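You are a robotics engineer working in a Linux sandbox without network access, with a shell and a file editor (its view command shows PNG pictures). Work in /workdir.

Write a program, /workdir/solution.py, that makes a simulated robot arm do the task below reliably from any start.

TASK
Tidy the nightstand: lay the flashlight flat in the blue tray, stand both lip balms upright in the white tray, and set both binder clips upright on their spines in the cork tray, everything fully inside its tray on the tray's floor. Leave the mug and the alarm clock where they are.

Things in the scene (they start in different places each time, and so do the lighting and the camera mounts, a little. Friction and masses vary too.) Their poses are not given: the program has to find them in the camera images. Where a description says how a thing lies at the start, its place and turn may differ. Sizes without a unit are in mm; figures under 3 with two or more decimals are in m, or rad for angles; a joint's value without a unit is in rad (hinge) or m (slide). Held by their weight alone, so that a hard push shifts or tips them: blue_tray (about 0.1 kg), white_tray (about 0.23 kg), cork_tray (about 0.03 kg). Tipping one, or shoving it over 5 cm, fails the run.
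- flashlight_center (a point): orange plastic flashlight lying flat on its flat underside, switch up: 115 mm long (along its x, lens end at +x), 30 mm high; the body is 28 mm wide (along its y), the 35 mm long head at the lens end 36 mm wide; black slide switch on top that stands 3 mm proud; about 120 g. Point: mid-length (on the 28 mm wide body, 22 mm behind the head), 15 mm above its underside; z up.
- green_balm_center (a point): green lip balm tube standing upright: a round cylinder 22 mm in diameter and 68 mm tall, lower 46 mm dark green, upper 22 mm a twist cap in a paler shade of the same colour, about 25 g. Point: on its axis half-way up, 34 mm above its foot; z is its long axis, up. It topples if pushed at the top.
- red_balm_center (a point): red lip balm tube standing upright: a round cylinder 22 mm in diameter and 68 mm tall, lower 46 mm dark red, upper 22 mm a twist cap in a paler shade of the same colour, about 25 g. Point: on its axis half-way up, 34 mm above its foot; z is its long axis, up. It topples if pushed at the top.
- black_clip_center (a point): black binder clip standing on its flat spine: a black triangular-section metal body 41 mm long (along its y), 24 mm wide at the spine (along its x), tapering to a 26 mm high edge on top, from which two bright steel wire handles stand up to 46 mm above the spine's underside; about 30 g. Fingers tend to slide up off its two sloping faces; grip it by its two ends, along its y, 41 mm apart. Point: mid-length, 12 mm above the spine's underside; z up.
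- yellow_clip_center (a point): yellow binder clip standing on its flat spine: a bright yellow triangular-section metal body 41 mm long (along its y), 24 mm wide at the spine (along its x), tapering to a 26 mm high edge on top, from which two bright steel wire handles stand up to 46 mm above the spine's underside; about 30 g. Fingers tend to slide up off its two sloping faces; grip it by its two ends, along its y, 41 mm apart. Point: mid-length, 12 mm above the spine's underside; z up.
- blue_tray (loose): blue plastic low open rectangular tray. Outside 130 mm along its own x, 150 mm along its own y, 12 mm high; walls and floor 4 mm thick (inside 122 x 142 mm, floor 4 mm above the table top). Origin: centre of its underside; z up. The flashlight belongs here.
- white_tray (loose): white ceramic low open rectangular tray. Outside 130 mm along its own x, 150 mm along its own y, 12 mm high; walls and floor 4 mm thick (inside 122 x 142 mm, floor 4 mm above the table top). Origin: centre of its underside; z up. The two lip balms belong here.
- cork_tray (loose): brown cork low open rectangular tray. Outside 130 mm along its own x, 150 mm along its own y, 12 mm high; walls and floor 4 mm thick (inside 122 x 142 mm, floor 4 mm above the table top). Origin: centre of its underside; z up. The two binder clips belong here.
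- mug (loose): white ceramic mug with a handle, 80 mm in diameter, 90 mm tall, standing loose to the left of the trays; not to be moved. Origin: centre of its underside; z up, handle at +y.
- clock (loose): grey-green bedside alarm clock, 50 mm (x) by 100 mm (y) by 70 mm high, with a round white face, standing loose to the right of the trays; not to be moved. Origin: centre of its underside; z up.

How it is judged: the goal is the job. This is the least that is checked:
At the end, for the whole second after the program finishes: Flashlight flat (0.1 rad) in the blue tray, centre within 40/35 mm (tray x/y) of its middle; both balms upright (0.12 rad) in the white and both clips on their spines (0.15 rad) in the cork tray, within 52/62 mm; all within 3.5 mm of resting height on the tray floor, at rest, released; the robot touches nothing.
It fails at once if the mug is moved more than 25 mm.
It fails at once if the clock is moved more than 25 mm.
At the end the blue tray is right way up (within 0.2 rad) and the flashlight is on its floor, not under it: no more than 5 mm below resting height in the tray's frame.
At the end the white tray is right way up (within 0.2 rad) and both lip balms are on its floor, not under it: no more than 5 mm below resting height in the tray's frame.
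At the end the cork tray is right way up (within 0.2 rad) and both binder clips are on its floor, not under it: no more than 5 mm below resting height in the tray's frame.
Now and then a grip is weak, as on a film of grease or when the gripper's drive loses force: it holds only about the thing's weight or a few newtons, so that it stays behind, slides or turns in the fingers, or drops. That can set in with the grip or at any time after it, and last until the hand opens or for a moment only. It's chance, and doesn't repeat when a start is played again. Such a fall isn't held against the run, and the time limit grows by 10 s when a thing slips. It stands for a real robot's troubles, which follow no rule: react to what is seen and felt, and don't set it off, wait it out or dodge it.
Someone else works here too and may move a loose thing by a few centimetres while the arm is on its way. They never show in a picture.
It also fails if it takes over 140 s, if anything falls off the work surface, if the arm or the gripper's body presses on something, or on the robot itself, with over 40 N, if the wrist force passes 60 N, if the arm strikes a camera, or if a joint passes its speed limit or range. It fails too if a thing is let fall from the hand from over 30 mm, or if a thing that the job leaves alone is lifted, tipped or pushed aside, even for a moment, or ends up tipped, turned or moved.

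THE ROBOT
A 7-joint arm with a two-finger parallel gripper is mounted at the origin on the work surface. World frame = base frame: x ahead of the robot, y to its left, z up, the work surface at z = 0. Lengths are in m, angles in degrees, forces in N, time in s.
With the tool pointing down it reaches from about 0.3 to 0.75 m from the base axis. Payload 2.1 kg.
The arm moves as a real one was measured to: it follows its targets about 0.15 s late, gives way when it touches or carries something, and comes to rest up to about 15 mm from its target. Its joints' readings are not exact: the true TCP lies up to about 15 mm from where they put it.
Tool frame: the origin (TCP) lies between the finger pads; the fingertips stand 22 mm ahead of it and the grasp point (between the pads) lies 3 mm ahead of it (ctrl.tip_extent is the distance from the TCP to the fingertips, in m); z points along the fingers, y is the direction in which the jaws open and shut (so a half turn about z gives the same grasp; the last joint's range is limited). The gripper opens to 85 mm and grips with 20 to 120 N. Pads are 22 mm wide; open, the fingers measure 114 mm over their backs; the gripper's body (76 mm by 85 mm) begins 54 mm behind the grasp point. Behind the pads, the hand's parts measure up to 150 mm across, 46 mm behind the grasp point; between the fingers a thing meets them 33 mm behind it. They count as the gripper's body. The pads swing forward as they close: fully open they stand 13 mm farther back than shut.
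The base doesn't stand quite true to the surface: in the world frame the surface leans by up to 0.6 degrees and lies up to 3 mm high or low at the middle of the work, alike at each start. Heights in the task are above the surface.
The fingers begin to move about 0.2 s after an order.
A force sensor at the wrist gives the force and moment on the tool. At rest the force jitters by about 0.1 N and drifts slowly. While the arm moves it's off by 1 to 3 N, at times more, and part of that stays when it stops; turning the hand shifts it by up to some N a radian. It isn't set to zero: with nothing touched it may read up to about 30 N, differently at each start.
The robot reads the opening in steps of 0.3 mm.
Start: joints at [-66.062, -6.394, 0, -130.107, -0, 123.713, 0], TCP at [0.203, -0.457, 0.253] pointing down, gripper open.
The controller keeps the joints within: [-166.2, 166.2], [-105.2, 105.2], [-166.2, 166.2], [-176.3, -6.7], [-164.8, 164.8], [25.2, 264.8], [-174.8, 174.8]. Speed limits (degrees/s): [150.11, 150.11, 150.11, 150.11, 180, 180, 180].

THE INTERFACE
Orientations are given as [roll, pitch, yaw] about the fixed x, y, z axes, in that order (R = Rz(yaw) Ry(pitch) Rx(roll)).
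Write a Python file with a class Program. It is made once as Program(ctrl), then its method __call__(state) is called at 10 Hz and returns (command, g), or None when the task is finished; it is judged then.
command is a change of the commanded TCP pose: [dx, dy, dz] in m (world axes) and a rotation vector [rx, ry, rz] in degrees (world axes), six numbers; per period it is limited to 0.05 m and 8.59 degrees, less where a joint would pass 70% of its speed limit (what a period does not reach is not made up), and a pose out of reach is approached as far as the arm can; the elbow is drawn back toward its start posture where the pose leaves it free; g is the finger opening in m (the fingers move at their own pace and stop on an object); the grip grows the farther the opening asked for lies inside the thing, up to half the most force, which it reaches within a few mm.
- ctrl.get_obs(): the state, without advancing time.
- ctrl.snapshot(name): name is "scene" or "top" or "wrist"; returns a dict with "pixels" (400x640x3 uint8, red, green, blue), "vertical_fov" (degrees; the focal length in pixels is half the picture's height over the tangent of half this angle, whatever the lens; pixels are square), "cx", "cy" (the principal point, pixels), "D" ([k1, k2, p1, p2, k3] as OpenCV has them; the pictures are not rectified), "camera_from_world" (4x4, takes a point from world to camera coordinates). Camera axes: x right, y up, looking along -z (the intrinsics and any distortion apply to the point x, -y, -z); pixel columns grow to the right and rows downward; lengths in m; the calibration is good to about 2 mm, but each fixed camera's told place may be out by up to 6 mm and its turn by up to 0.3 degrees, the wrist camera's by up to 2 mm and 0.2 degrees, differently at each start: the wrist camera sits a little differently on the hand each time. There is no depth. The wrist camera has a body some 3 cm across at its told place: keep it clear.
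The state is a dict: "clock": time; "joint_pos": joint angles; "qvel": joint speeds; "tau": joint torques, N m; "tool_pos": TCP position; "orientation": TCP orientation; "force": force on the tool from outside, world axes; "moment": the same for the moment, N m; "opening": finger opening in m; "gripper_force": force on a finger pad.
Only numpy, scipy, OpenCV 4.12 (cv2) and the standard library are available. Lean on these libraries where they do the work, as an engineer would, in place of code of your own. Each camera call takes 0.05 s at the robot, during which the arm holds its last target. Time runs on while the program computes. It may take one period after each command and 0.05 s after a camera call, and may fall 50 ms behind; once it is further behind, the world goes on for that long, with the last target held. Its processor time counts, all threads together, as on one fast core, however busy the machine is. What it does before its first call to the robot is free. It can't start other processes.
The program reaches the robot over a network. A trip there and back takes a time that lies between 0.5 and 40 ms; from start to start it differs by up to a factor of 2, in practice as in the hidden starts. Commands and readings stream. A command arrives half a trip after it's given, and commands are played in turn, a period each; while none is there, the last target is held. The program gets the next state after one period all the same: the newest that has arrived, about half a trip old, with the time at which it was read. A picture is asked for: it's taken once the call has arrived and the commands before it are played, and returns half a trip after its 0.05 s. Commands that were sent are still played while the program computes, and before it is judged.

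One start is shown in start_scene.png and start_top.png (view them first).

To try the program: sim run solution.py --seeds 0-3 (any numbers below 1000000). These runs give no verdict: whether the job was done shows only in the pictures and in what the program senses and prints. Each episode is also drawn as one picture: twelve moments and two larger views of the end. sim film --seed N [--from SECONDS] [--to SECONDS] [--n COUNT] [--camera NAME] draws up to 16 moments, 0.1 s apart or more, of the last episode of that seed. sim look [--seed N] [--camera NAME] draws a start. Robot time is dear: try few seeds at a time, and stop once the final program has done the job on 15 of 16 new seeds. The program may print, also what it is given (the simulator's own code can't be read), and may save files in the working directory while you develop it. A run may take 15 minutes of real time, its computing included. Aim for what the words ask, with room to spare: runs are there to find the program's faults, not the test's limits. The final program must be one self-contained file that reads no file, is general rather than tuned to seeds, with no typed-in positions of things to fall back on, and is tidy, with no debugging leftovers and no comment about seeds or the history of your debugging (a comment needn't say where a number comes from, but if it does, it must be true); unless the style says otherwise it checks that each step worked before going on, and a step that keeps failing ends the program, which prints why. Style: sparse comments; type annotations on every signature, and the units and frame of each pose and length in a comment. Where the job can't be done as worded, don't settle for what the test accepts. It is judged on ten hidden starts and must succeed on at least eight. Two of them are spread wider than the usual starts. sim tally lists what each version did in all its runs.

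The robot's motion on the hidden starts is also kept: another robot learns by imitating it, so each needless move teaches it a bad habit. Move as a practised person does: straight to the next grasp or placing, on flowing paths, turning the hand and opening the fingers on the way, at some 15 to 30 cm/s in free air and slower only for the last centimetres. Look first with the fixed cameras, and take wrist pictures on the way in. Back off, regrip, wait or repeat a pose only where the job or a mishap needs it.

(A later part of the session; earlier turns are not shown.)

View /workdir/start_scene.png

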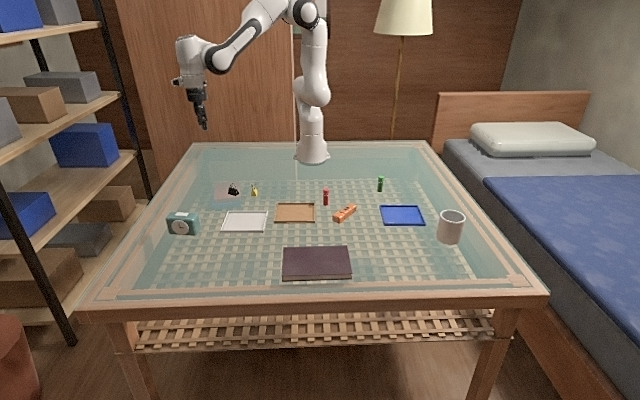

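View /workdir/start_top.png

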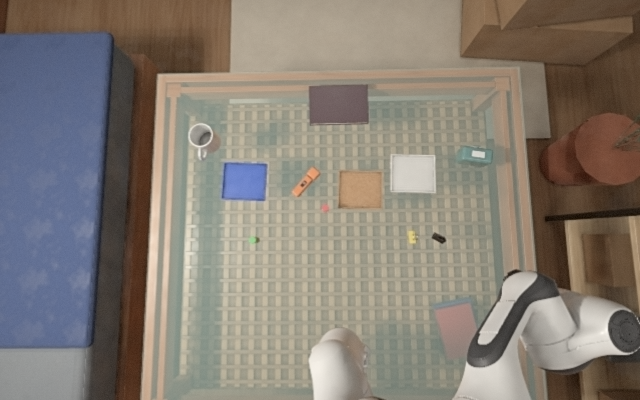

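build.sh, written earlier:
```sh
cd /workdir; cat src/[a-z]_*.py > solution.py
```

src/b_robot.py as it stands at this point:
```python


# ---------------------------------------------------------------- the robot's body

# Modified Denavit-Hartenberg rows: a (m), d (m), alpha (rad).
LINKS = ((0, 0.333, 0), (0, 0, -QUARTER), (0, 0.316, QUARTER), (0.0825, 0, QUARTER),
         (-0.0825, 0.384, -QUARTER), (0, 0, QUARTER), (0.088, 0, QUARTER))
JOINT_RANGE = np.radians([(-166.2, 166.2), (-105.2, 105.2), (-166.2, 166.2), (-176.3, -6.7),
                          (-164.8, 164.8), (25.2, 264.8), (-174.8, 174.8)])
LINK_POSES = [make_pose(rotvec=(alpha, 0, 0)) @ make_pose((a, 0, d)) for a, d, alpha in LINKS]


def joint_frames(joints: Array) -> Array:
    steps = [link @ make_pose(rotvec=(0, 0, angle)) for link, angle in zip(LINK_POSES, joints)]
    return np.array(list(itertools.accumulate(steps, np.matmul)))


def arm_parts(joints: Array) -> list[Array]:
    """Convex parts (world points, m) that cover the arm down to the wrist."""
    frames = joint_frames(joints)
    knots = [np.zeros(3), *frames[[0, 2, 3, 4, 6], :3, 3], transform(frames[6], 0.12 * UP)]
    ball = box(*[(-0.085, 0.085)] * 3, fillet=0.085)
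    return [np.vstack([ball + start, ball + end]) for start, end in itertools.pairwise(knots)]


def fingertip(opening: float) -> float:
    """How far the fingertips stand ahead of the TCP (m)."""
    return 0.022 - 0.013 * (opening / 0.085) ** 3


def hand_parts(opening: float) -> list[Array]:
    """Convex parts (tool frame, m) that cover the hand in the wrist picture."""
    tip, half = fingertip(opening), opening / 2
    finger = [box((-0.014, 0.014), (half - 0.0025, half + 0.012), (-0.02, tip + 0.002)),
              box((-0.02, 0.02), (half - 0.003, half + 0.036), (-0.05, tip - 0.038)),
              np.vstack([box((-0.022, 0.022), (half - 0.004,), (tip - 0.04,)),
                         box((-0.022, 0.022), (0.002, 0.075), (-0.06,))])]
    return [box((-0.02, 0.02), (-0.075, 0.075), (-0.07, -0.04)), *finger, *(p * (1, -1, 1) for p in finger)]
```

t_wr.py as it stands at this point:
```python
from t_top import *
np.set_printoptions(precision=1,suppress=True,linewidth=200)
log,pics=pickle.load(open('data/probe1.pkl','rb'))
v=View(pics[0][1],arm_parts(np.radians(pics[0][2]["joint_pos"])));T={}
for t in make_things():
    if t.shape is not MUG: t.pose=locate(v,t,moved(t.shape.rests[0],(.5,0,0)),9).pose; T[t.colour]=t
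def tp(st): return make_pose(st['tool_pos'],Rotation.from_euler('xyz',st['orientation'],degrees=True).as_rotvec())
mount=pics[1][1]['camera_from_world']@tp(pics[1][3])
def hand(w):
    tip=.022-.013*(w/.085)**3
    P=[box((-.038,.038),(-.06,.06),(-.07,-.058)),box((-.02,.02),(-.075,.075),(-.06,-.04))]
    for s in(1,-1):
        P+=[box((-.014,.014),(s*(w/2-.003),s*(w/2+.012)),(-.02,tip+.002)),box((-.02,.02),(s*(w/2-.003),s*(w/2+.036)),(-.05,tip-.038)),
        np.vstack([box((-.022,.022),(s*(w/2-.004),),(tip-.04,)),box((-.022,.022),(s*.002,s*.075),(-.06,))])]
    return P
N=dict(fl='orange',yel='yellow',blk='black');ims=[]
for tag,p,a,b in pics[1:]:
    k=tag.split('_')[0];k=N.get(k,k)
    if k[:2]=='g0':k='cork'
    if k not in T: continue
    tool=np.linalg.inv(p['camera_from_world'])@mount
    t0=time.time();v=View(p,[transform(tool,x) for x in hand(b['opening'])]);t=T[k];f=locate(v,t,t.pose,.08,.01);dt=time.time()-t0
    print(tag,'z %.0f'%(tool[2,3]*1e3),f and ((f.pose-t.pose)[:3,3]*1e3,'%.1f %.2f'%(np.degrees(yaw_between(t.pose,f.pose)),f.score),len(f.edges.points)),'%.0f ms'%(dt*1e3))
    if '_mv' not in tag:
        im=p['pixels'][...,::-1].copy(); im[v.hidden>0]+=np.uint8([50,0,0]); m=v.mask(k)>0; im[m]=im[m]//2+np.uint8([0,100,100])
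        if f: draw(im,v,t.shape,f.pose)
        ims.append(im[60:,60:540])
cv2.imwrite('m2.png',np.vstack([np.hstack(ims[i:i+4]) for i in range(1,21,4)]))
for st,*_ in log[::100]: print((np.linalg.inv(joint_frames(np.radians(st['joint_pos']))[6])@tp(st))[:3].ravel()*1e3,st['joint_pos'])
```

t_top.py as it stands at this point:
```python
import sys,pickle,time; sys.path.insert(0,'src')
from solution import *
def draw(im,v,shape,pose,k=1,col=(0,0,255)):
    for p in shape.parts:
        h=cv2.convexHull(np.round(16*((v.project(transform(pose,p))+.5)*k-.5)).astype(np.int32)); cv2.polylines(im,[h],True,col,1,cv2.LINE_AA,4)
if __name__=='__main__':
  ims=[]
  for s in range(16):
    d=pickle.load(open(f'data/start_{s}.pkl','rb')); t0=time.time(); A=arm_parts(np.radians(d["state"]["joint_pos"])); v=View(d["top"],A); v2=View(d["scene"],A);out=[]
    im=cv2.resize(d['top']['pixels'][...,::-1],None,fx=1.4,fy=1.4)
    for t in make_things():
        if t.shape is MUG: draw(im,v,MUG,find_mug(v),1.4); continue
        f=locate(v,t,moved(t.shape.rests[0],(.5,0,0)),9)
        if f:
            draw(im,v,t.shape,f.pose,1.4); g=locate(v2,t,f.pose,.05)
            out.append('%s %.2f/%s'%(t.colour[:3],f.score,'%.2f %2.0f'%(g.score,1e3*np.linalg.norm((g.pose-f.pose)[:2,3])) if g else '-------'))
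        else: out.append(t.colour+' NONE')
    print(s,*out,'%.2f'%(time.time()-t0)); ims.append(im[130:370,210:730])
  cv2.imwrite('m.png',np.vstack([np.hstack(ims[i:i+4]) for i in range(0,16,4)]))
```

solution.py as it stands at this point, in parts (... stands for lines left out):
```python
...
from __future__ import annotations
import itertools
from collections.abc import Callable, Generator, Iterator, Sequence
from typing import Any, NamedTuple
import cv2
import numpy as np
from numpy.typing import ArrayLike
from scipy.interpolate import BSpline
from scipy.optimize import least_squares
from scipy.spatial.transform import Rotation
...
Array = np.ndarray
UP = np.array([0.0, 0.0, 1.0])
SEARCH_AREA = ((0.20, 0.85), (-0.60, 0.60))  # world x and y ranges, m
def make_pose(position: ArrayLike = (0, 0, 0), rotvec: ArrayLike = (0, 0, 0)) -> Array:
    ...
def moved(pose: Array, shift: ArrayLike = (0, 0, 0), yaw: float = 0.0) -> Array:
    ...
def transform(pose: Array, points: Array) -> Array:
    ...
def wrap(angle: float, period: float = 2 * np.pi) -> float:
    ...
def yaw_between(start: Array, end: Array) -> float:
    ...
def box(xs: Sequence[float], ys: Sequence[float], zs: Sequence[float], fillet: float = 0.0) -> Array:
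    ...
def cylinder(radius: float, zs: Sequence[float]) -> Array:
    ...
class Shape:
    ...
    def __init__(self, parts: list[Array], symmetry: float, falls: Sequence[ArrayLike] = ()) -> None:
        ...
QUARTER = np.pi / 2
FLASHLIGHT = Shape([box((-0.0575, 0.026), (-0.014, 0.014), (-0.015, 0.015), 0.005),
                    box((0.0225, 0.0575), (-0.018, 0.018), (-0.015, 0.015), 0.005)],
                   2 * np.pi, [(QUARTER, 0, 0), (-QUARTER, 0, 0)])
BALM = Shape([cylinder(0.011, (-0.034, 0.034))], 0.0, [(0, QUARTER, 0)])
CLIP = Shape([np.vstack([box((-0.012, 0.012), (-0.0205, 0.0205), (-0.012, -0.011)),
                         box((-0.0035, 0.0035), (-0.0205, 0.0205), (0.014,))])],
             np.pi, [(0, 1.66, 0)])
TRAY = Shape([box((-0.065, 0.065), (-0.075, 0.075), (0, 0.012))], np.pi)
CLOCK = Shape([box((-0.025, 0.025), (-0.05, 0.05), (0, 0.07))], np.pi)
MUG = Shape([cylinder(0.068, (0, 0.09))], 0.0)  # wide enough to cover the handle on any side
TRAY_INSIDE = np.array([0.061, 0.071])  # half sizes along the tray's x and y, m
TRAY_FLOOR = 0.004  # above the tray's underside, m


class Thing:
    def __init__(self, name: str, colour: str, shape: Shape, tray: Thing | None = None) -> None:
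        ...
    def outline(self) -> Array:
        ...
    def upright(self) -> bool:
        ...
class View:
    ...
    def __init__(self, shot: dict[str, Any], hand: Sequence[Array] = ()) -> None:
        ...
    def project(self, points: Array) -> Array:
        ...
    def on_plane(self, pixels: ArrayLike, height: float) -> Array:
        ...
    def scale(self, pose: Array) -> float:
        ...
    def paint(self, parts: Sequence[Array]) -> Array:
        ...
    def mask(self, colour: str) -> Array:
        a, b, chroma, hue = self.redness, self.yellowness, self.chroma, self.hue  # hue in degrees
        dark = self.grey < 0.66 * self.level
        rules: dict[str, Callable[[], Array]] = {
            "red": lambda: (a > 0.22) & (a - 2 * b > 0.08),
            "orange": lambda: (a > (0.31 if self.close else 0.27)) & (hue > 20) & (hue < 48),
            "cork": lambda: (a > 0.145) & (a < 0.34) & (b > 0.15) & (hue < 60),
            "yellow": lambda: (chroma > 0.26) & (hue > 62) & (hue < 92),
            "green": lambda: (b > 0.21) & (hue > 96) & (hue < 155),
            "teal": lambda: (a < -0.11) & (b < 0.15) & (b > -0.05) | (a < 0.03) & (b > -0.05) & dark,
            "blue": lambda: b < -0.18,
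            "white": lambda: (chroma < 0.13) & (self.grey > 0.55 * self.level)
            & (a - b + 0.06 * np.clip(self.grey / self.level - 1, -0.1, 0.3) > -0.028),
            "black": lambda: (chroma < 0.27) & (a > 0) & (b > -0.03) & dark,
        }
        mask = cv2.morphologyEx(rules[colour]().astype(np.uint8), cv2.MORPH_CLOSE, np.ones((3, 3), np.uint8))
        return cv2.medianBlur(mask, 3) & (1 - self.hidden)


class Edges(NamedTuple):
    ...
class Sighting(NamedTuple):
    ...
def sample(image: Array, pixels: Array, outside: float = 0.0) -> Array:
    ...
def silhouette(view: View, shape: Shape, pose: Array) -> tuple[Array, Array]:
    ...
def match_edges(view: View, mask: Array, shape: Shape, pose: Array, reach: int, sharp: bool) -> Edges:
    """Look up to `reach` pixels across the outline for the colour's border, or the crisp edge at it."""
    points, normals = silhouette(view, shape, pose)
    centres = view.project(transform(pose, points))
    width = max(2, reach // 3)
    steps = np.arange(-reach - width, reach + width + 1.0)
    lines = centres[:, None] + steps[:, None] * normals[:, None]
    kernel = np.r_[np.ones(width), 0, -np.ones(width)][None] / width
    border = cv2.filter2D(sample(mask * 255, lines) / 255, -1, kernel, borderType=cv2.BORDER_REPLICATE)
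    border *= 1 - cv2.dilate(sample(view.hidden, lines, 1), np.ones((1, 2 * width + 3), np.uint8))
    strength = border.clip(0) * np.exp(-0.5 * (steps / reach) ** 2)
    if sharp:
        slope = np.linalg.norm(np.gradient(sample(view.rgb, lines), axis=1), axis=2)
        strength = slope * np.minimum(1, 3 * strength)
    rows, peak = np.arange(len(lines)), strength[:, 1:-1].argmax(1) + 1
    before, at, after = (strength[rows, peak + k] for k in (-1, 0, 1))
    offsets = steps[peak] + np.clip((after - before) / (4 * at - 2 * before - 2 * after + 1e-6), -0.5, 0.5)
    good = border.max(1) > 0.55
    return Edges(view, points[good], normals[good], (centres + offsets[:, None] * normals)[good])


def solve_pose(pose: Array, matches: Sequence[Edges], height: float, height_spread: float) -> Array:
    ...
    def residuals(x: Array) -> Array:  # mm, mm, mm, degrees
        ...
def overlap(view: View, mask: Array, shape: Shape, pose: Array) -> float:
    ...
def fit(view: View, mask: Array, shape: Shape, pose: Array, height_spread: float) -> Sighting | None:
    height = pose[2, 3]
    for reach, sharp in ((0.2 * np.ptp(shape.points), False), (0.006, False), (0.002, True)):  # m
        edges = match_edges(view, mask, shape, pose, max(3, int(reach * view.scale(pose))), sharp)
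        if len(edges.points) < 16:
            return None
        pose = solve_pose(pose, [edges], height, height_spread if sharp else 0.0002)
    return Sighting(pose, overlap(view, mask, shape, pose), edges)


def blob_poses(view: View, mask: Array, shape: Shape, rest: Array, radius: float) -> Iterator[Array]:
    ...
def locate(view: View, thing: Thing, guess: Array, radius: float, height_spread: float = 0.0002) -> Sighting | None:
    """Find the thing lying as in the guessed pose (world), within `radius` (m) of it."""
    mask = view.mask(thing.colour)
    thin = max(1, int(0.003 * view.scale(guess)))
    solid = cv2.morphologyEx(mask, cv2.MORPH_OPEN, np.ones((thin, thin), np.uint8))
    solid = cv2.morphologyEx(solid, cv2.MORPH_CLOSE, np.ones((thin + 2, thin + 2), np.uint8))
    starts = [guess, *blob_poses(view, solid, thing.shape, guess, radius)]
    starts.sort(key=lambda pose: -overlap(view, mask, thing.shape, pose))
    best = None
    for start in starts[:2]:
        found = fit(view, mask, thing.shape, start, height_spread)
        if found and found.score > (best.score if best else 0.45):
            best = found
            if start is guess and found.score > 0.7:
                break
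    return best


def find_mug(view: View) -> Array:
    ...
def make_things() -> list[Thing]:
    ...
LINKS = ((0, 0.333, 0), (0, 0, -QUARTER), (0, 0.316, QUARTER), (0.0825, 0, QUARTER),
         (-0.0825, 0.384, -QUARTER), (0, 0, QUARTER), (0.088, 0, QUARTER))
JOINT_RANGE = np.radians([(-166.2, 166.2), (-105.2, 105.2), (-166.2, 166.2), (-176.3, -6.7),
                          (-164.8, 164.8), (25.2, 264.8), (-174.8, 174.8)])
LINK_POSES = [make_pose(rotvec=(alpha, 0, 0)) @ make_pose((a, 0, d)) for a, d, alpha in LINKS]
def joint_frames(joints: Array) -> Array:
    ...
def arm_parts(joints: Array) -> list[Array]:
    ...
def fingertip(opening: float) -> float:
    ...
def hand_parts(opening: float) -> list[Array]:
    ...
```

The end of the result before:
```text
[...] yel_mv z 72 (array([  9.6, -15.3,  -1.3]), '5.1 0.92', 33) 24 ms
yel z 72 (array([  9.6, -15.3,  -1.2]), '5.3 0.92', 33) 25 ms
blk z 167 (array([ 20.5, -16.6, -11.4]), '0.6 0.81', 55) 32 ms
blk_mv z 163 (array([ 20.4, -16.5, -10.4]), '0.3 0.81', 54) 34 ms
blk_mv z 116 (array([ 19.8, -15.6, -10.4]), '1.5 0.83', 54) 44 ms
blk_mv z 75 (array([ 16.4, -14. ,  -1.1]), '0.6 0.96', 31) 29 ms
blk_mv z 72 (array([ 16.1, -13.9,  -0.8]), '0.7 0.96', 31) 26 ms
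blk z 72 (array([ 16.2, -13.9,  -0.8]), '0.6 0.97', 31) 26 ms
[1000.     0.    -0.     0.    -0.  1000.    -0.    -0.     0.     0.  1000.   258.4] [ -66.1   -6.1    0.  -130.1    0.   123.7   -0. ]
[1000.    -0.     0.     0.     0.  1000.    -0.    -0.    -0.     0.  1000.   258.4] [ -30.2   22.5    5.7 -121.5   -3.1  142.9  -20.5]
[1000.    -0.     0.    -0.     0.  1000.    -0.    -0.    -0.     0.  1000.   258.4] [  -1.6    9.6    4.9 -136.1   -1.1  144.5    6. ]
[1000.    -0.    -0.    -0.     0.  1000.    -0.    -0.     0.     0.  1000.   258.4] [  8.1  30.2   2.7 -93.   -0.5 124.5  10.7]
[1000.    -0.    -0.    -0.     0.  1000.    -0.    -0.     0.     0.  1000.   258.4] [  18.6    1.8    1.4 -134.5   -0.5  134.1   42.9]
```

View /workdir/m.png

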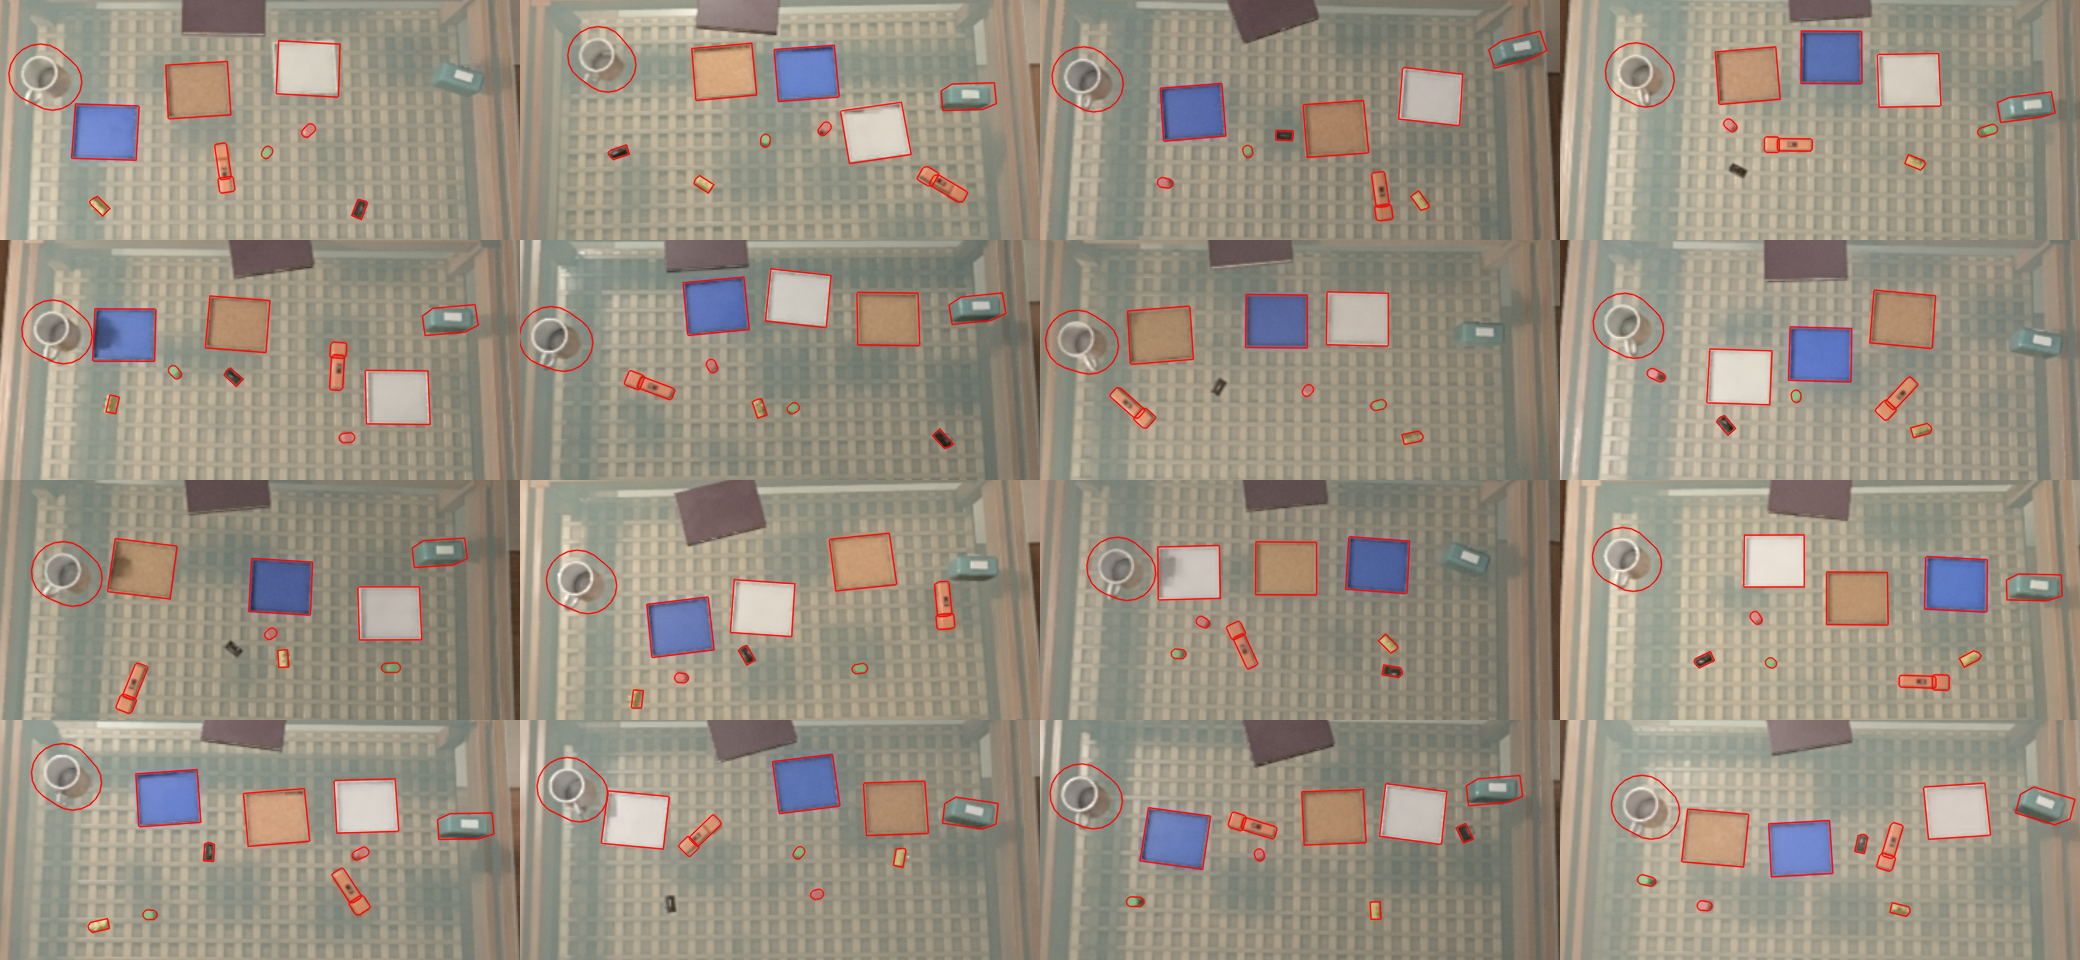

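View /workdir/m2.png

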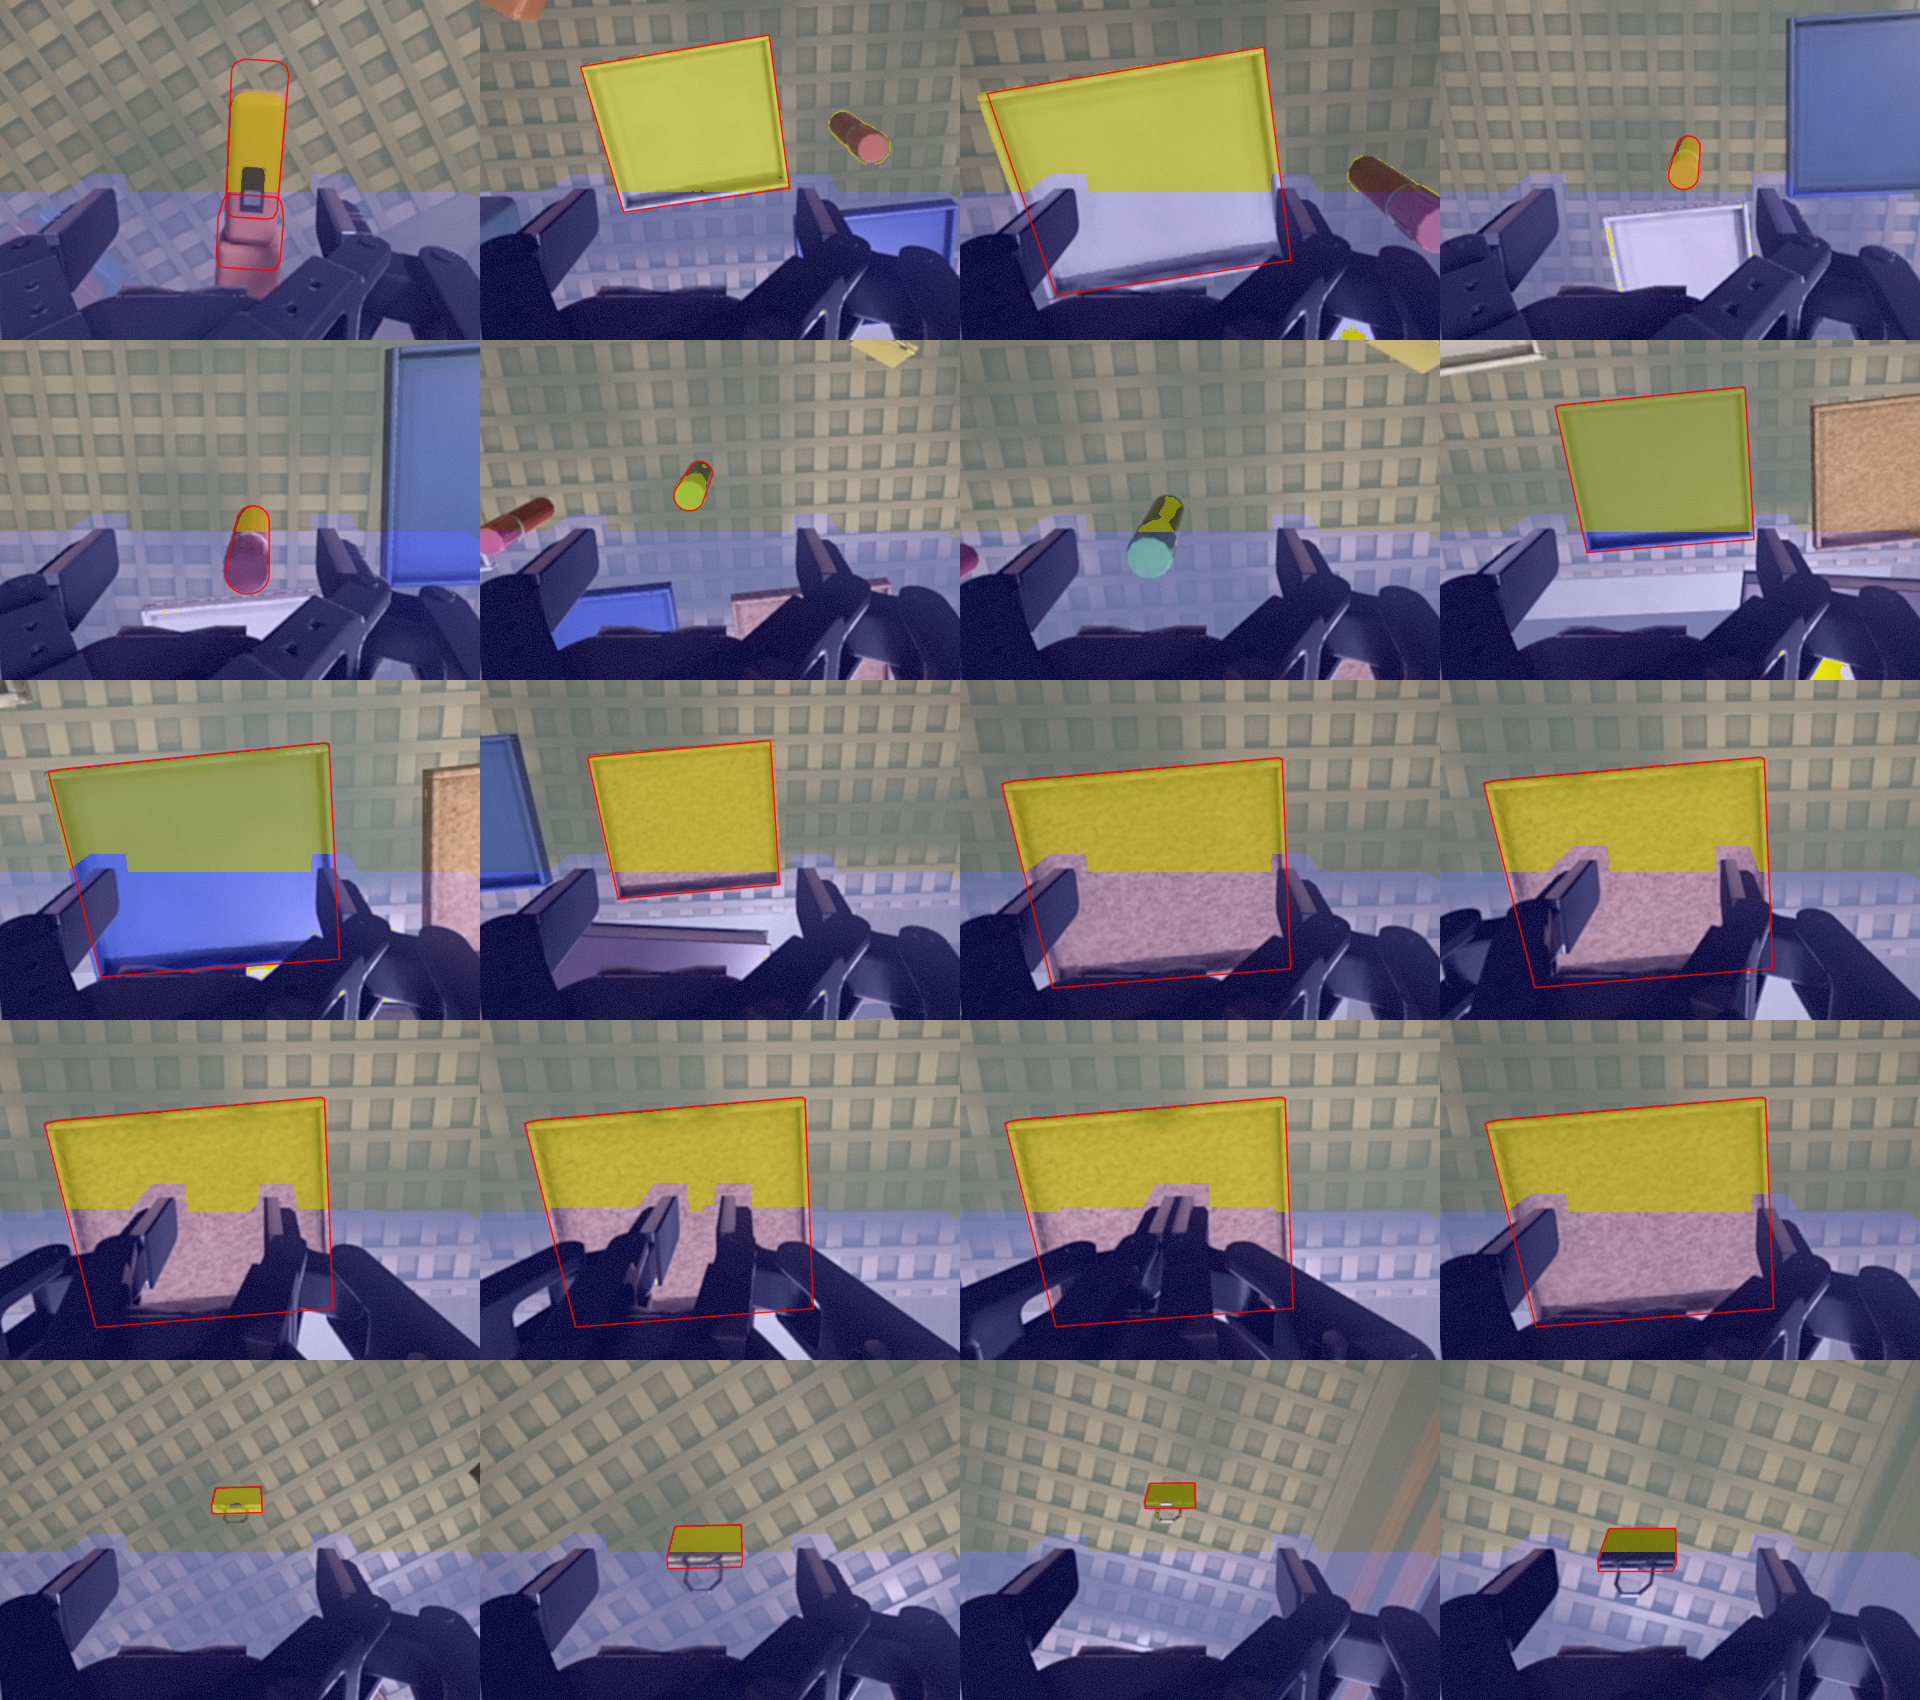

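```bash
cd /workdir; python3 - <<'E'
s=open('src/a_vision.py').read()
s=s.replace('''        return cv2.medianBlur(mask, 3) & (1 - self.hidden)''','''        mask = cv2.medianBlur(mask & (1 - self.hidden), 3)
        if self.close:
            mask = cv2.morphologyEx(mask, cv2.MORPH_OPEN, cv2.getStructuringElement(cv2.MORPH_ELLIPSE, (7, 7)))
        blobs = cv2.findContours(mask, cv2.RETR_EXTERNAL, cv2.CHAIN_APPROX_SIMPLE)[0]
        return cv2.drawContours(mask, blobs, -1, 1, cv2.FILLED)''')
s=s.replace('(b > 0.21) & (hue > 96) & (hue < 155)','(b > 0.19) & ((hue > 98) | (hue > 78) & dark) & (hue < 155)')
s=s.replace('(-0.05, 0.05), (0, 0.07))','(-0.05, 0.05), (0, 0.07), 0.01)')
i=s.index('    thin = max');j=s.index('    starts = [guess')
s=s[:i]+s[j:].replace('view, solid,','view, mask,')
s=s.replace('((0.2 * np.ptp(shape.points), False), (0.006, False)','((0.3 * np.ptp(shape.points), False), (0.008, False)')
s=s.replace('np.gradient(sample(view.rgb, lines), axis=1)','np.gradient(sample(view.rgb, lines) ** GAMMA, axis=1)').replace('UP = np','GAMMA = 2.2\nUP = np',1)
open('src/a_vision.py','w').write(s)
s=open('src/b_robot.py').read()
i=s.index('    finger = [box')
s=s[:i]+'''    finger = [box((-0.013, 0.013), (half - 0.0025, half + 0.011), (-0.02, tip + 0.001)),
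              box((-0.017, 0.017), (half - 0.002, half + 0.034), (-0.05, tip - 0.04)),
              np.vstack([box((-0.02, 0.02), (half - 0.002,), (tip - 0.043,)),
                         box((-0.02, 0.02), (0.004, 0.07), (-0.062,))])]
    return [box((-0.014, 0.02), (-0.075, 0.075), (-0.08, -0.054)), *finger, *(p * (1, -1, 1) for p in finger)]
'''
open('src/b_robot.py','w').write(s)
E
sh build.sh; sed -i 's/in hand(b/in hand_parts(b/; $d' t_wr.py; sed -i "s/^            out.append('%s %.2f/            if t.colour=='black': out.append(str(f.pose[:2,3].round(2)))\n&/" t_top.py; python3 t_top.py|cut -c55-; python3 t_wr.py | grep -v '^g0'
cat > t_dyn.py <<'E'
from solution import *
import pickle
np.set_printoptions(precision=2,suppress=True,linewidth=200)
log,pics=pickle.load(open('data/probe1.pkl','rb'))
t=np.array([l[0]['clock'] for l in log]);n=len(t)
C=np.array([np.r_[l[1],0,0,np.radians(l[2])] for l in log])
M=[];J=[];Q=np.radians([l[0]['joint_pos'] for l in log]);V=np.radians([l[0]['qvel'] for l in log])
for (st,q,y,g),qq in zip(log,Q):
    e=(Rotation.from_euler('xyz',st['orientation'],degrees=True)*Rotation.from_euler('xyz',[180,0,st['orientation'][2]],degrees=True).inv()).as_rotvec()
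    M.append(np.r_[st['tool_pos'],e[:2],np.radians(st['orientation'][2])]);F=joint_frames(qq)
    J.append(np.vstack([np.cross(F[:,:3,2],st['tool_pos']-F[:,:3,3]).T,F[:,:3,2].T]))
M=np.array(M);J=np.array(J)
te=np.r_[t[1:],t[-1]+.1]; kt=np.c_[te-.0999,te].ravel(); kc=np.stack([np.r_[C[:1],C[:-1]],C],1).reshape(-1,6)
cmd=lambda tt:np.array([np.interp(tt,kt,kc[:,k]) for k in range(6)]).T
lags=[.05,.15,.25,.35]; L=np.array([cmd(t-l) for l in lags])
W=np.array([1,1,1,.25,.25,.1])*1e3
def res(x,fr=1):
    w=np.r_[x[:3],1-x[:3].sum()];s=np.zeros(7);S=[]
    for i in range(n):
        s=np.clip(s+(Q[i]-Q[max(i-1,0)])/np.radians(x[16]),-1,1);S.append(s)
    e=-np.array(S)*np.radians(x[3:10])*fr-V*x[17:24]*fr
    return ((M-np.tensordot(w,L,1)-np.einsum('nij,nj->ni',J,e))*W-x[10:16])
for fr in(0,1):
    r=least_squares(lambda x:res(x,fr).ravel(),np.r_[.25,.25,.25,np.full(7,.3),np.zeros(6),.5,np.zeros(7)]);print(r.x,res(r.x,fr).std(0))
E
python3 t_dyn.py
```

View /workdir/m2.png

```text
ea 0.51/0.51 33 ora 0.62/0.56 13 gre 0.80/0.73 27 red 0.64/0.63 31 [ 0.35 -0.26] bla 0.66/------- yel 0.75/0.53 25 0.80
ea 0.56/------- ora 0.77/0.82 15 gre 0.77/0.88 13 red 0.51/0.86 12 [0.49 0.39] bla 0.59/0.63 19 yel 0.86/0.85 14 0.72
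ea 0.55/------- ora 0.73/0.68  9 gre 0.81/0.85  9 red 0.60/0.63  4 [0.53 0.02] bla 0.72/0.72  7 yel 0.83/0.72  8 0.69
ea 0.61/------- ora 0.73/0.70  2 gre 0.76/0.93  7 red NONE [ 0.24 -0.58] bla 0.54/------- yel 0.86/0.84  2 0.54
ea 0.58/------- ora 0.75/0.75 10 gre 0.72/0.78 11 red 0.60/0.72 16 [0.52 0.06] bla 0.63/0.66  9 yel 0.66/------- 0.71
ea 0.60/0.47 39 ora 0.75/0.77  3 gre 0.78/0.85  9 red 0.52/0.80  9 [ 0.35 -0.41] bla 0.70/0.68 19 yel 0.83/0.71 10 0.63
eal NONE ora 0.62/0.50 13 gre 0.80/0.74  3 red 0.52/0.48  6 [ 0.23 -0.58] bla 0.71/------- yel 0.74/0.77  2 0.46
ea 0.48/------- ora 0.70/0.69 14 gre 0.85/0.52 12 red 0.56/------- [0.4  0.23] bla 0.55/0.66  8 yel 0.73/0.71 22 0.59
ea 0.56/------- ora 0.67/------- gre 0.82/0.74  5 red 0.70/0.60 12 [ 0.23 -0.58] bla 0.69/------- yel 0.86/0.45 11 0.57
ea 0.49/------- ora 0.80/0.78 17 gre 0.82/0.87 10 red 0.55/0.71  6 [0.44 0.07] bla 0.61/------- yel 0.74/0.65  5 0.60
tea 0.48/------- ora 0.72/0.56  5 gre 0.74/0.63 12 red 0.57/------- [ 0.37 -0.25] bla 0.67/------- yel 0.79/0.55  4 0.60
tea 0.57/------- ora 0.82/0.88 10 gre 0.72/0.85  5 red 0.46/0.76  8 [0.41 0.28] bla 0.59/------- yel 0.84/0.73 10 0.55
tea 0.54/0.46 27 ora 0.71/0.68  5 gre 0.81/0.88 18 red 0.67/0.89  6 [0.53 0.11] bla 0.56/------- yel 0.69/0.75 18 0.57
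tea 0.56/0.54 40 ora 0.59/0.68 10 gre 0.83/0.87  8 red 0.57/0.73  4 [ 0.23 -0.57] bla 0.61/------- yel 0.83/0.78 12 0.56
tea 0.58/------- ora 0.79/0.71  1 gre 0.74/0.73  9 red 0.68/0.60  7 [ 0.23 -0.57] bla 0.64/------- yel 0.87/0.61  7 0.54
tea 0.57/0.55  7 ora 0.68/0.78  2 gre 0.73/0.88  9 red 0.54/0.74  9 [ 0.54 -0.1 ] bla 0.53/0.62  1 yel 0.69/0.86  4 0.57
fl z 168 (array([ -6.4, -23.3,   3.6]), '-0.7 0.90', 101) 43 ms
fl_mv z 165 (array([ -6.3, -22.9,   3.4]), '-0.8 0.90', 101) 33 ms
fl_mv z 115 (array([ -5. , -21.5,   4. ]), '-0.9 0.93', 85) 30 ms
fl_mv z 75 (array([ -4. , -20.4,   4.6]), '-0.7 0.93', 65) 35 ms
fl_mv z 72 (array([ -3.9, -20.3,   5.1]), '-0.8 0.93', 65) 33 ms
fl z 72 (array([ -3.9, -20.3,   4.9]), '-0.8 0.94', 65) 35 ms
white z 167 (array([  6.8, -22.7,   6.5]), '-0.3 0.98', 61) 51 ms
white_mv z 163 (array([  6.7, -22.5,   6.5]), '-0.4 0.98', 60) 44 ms
white_mv z 116 (array([  7.3, -20.7,   5.1]), '-0.3 0.97', 42) 34 ms
white_mv z 75 (array([  7.7, -18.8,  -1. ]), '-0.3 0.95', 27) 33 ms
white_mv z 72 (array([  7.6, -18.8,   0. ]), '-0.3 0.95', 27) 37 ms
white z 72 (array([  7.6, -18.8,   0. ]), '-0.3 0.95', 27) 33 ms
red z 165 (array([  1.8, -25.9, -11.5]), '34.1 0.89', 64) 80 ms
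red_mv z 162 (array([  2.1, -25.4, -10.4]), '39.0 0.90', 64) 87 ms
red_mv z 127 (array([  2.6, -23.3,  -6.2]), '53.0 0.91', 64) 51 ms
red_mv z 95 (array([  2.7, -21. ,  -2.4]), '66.5 0.92', 63) 38 ms
red_mv z 93 (array([  2.7, -21.1,  -2.4]), '36.3 0.91', 58) 34 ms
red z 93 (array([  2.6, -21.3,  -2.7]), '11.2 0.91', 59) 34 ms
green z 165 (array([ 14.1, -22.7, -11.3]), '1.1 0.88', 64) 39 ms
green_mv z 162 (array([ 13.8, -22.4, -10. ]), '71.1 0.89', 64) 39 ms
green_mv z 128 (array([ 12.7, -20.3,  -4.9]), '79.3 0.90', 64) 38 ms
green_mv z 95 (array([ 12.4, -19.3,  -3.5]), '27.1 0.91', 64) 35 ms
green_mv z 93 (array([ 12.3, -19.2,  -3.2]), '38.1 0.91', 64) 38 ms
green z 93 (array([ 12.2, -19.1,  -3.2]), '55.9 0.91', 64) 37 ms
blue z 167 (array([  7.9, -25.1,   6.7]), '0.8 0.98', 62) 33 ms
blue_mv z 163 (array([  7.8, -25. ,   6.8]), '0.7 0.98', 61) 38 ms
blue_mv z 115 (array([  8.1, -22.8,   6.3]), '1.1 0.98', 38) 34 ms
blue_mv z 75 (array([  8.3, -21.2,   3.6]), '1.0 0.98', 27) 35 ms
blue_mv z 72 (array([  8.3, -21.2,   3.8]), '1.1 0.98', 27) 59 ms
blue z 72 (array([  8.3, -21.2,   3.9]), '1.1 0.98', 27) 58 ms
cork z 167 (array([ 15. , -24.4,  -2.2]), '0.8 0.98', 64) 58 ms
cork_mv z 163 (array([ 15.1, -23.9,  -3.3]), '0.5 0.99', 64) 70 ms
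cork_mv z 115 (array([ 13.9, -22.1,   0.6]), '1.1 0.99', 40) 51 ms
cork_mv z 75 (array([ 12.7, -19.9,   4.1]), '0.7 0.99', 31) 44 ms
cork_mv z 72 (array([ 12.4, -19.6,   4.3]), '0.6 0.99', 31) 47 ms
cork z 72 (array([ 12.5, -19.8,   4.1]), '0.7 0.99', 31) 47 ms
yel z 167 (array([ 10.9, -18.4,  -2.5]), '6.9 0.77', 56) 32 ms
yel_mv z 164 (array([ 10.7, -18.1,  -2.3]), '5.9 0.76', 55) 29 ms
yel_mv z 117 (array([ 11. , -17.7,  -9.8]), '8.2 0.84', 60) 32 ms
yel_mv z 76 (array([  9.8, -16. ,  -6. ]), '5.2 0.89', 62) 31 ms
yel_mv z 72 (array([ 10. , -16.5,  -7.1]), '6.1 0.89', 63) 33 ms
yel z 72 (array([  9.8, -16.1,  -5.7]), '7.1 0.89', 62) 31 ms
blk z 167 (array([ 20.1, -16.4, -10.4]), '-0.3 0.79', 55) 36 ms
blk_mv z 163 (array([ 19.4, -16.3,  -7.4]), '-0.2 0.80', 54) 37 ms
blk_mv z 116 (array([ 18.8, -15.3,  -7.4]), '2.3 0.80', 50) 35 ms
blk_mv z 75 (array([ 17.2, -14.1,  -4.7]), '1.4 0.83', 54) 42 ms
blk_mv z 72 (array([ 17.2, -14. ,  -4.8]), '1.6 0.85', 52) 35 ms
blk z 72 (array([ 17.3, -14. ,  -4.9]), '1.3 0.90', 59) 33 ms
[-0.14  0.37  1.11  0.24  0.9   0.5   0.33  1.28  4.22  0.33  0.42  0.29 -3.22  0.08  0.42 -1.09  0.5   0.    0.    0.    0.    0.    0.    0.  ] [3.64 2.72 1.65 3.24 4.5  2.35]
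[-0.12  0.11  1.07  0.02  0.08 -0.02 -0.01  0.67  0.73  1.25  0.37 -0.24 -3.55  0.05  0.42 -1.37  0.   -0.09 -0.03 -0.06 -0.03  0.09  0.01 -0.04] [2.03 1.15 1.84 1.68 2.07 1.08]
```

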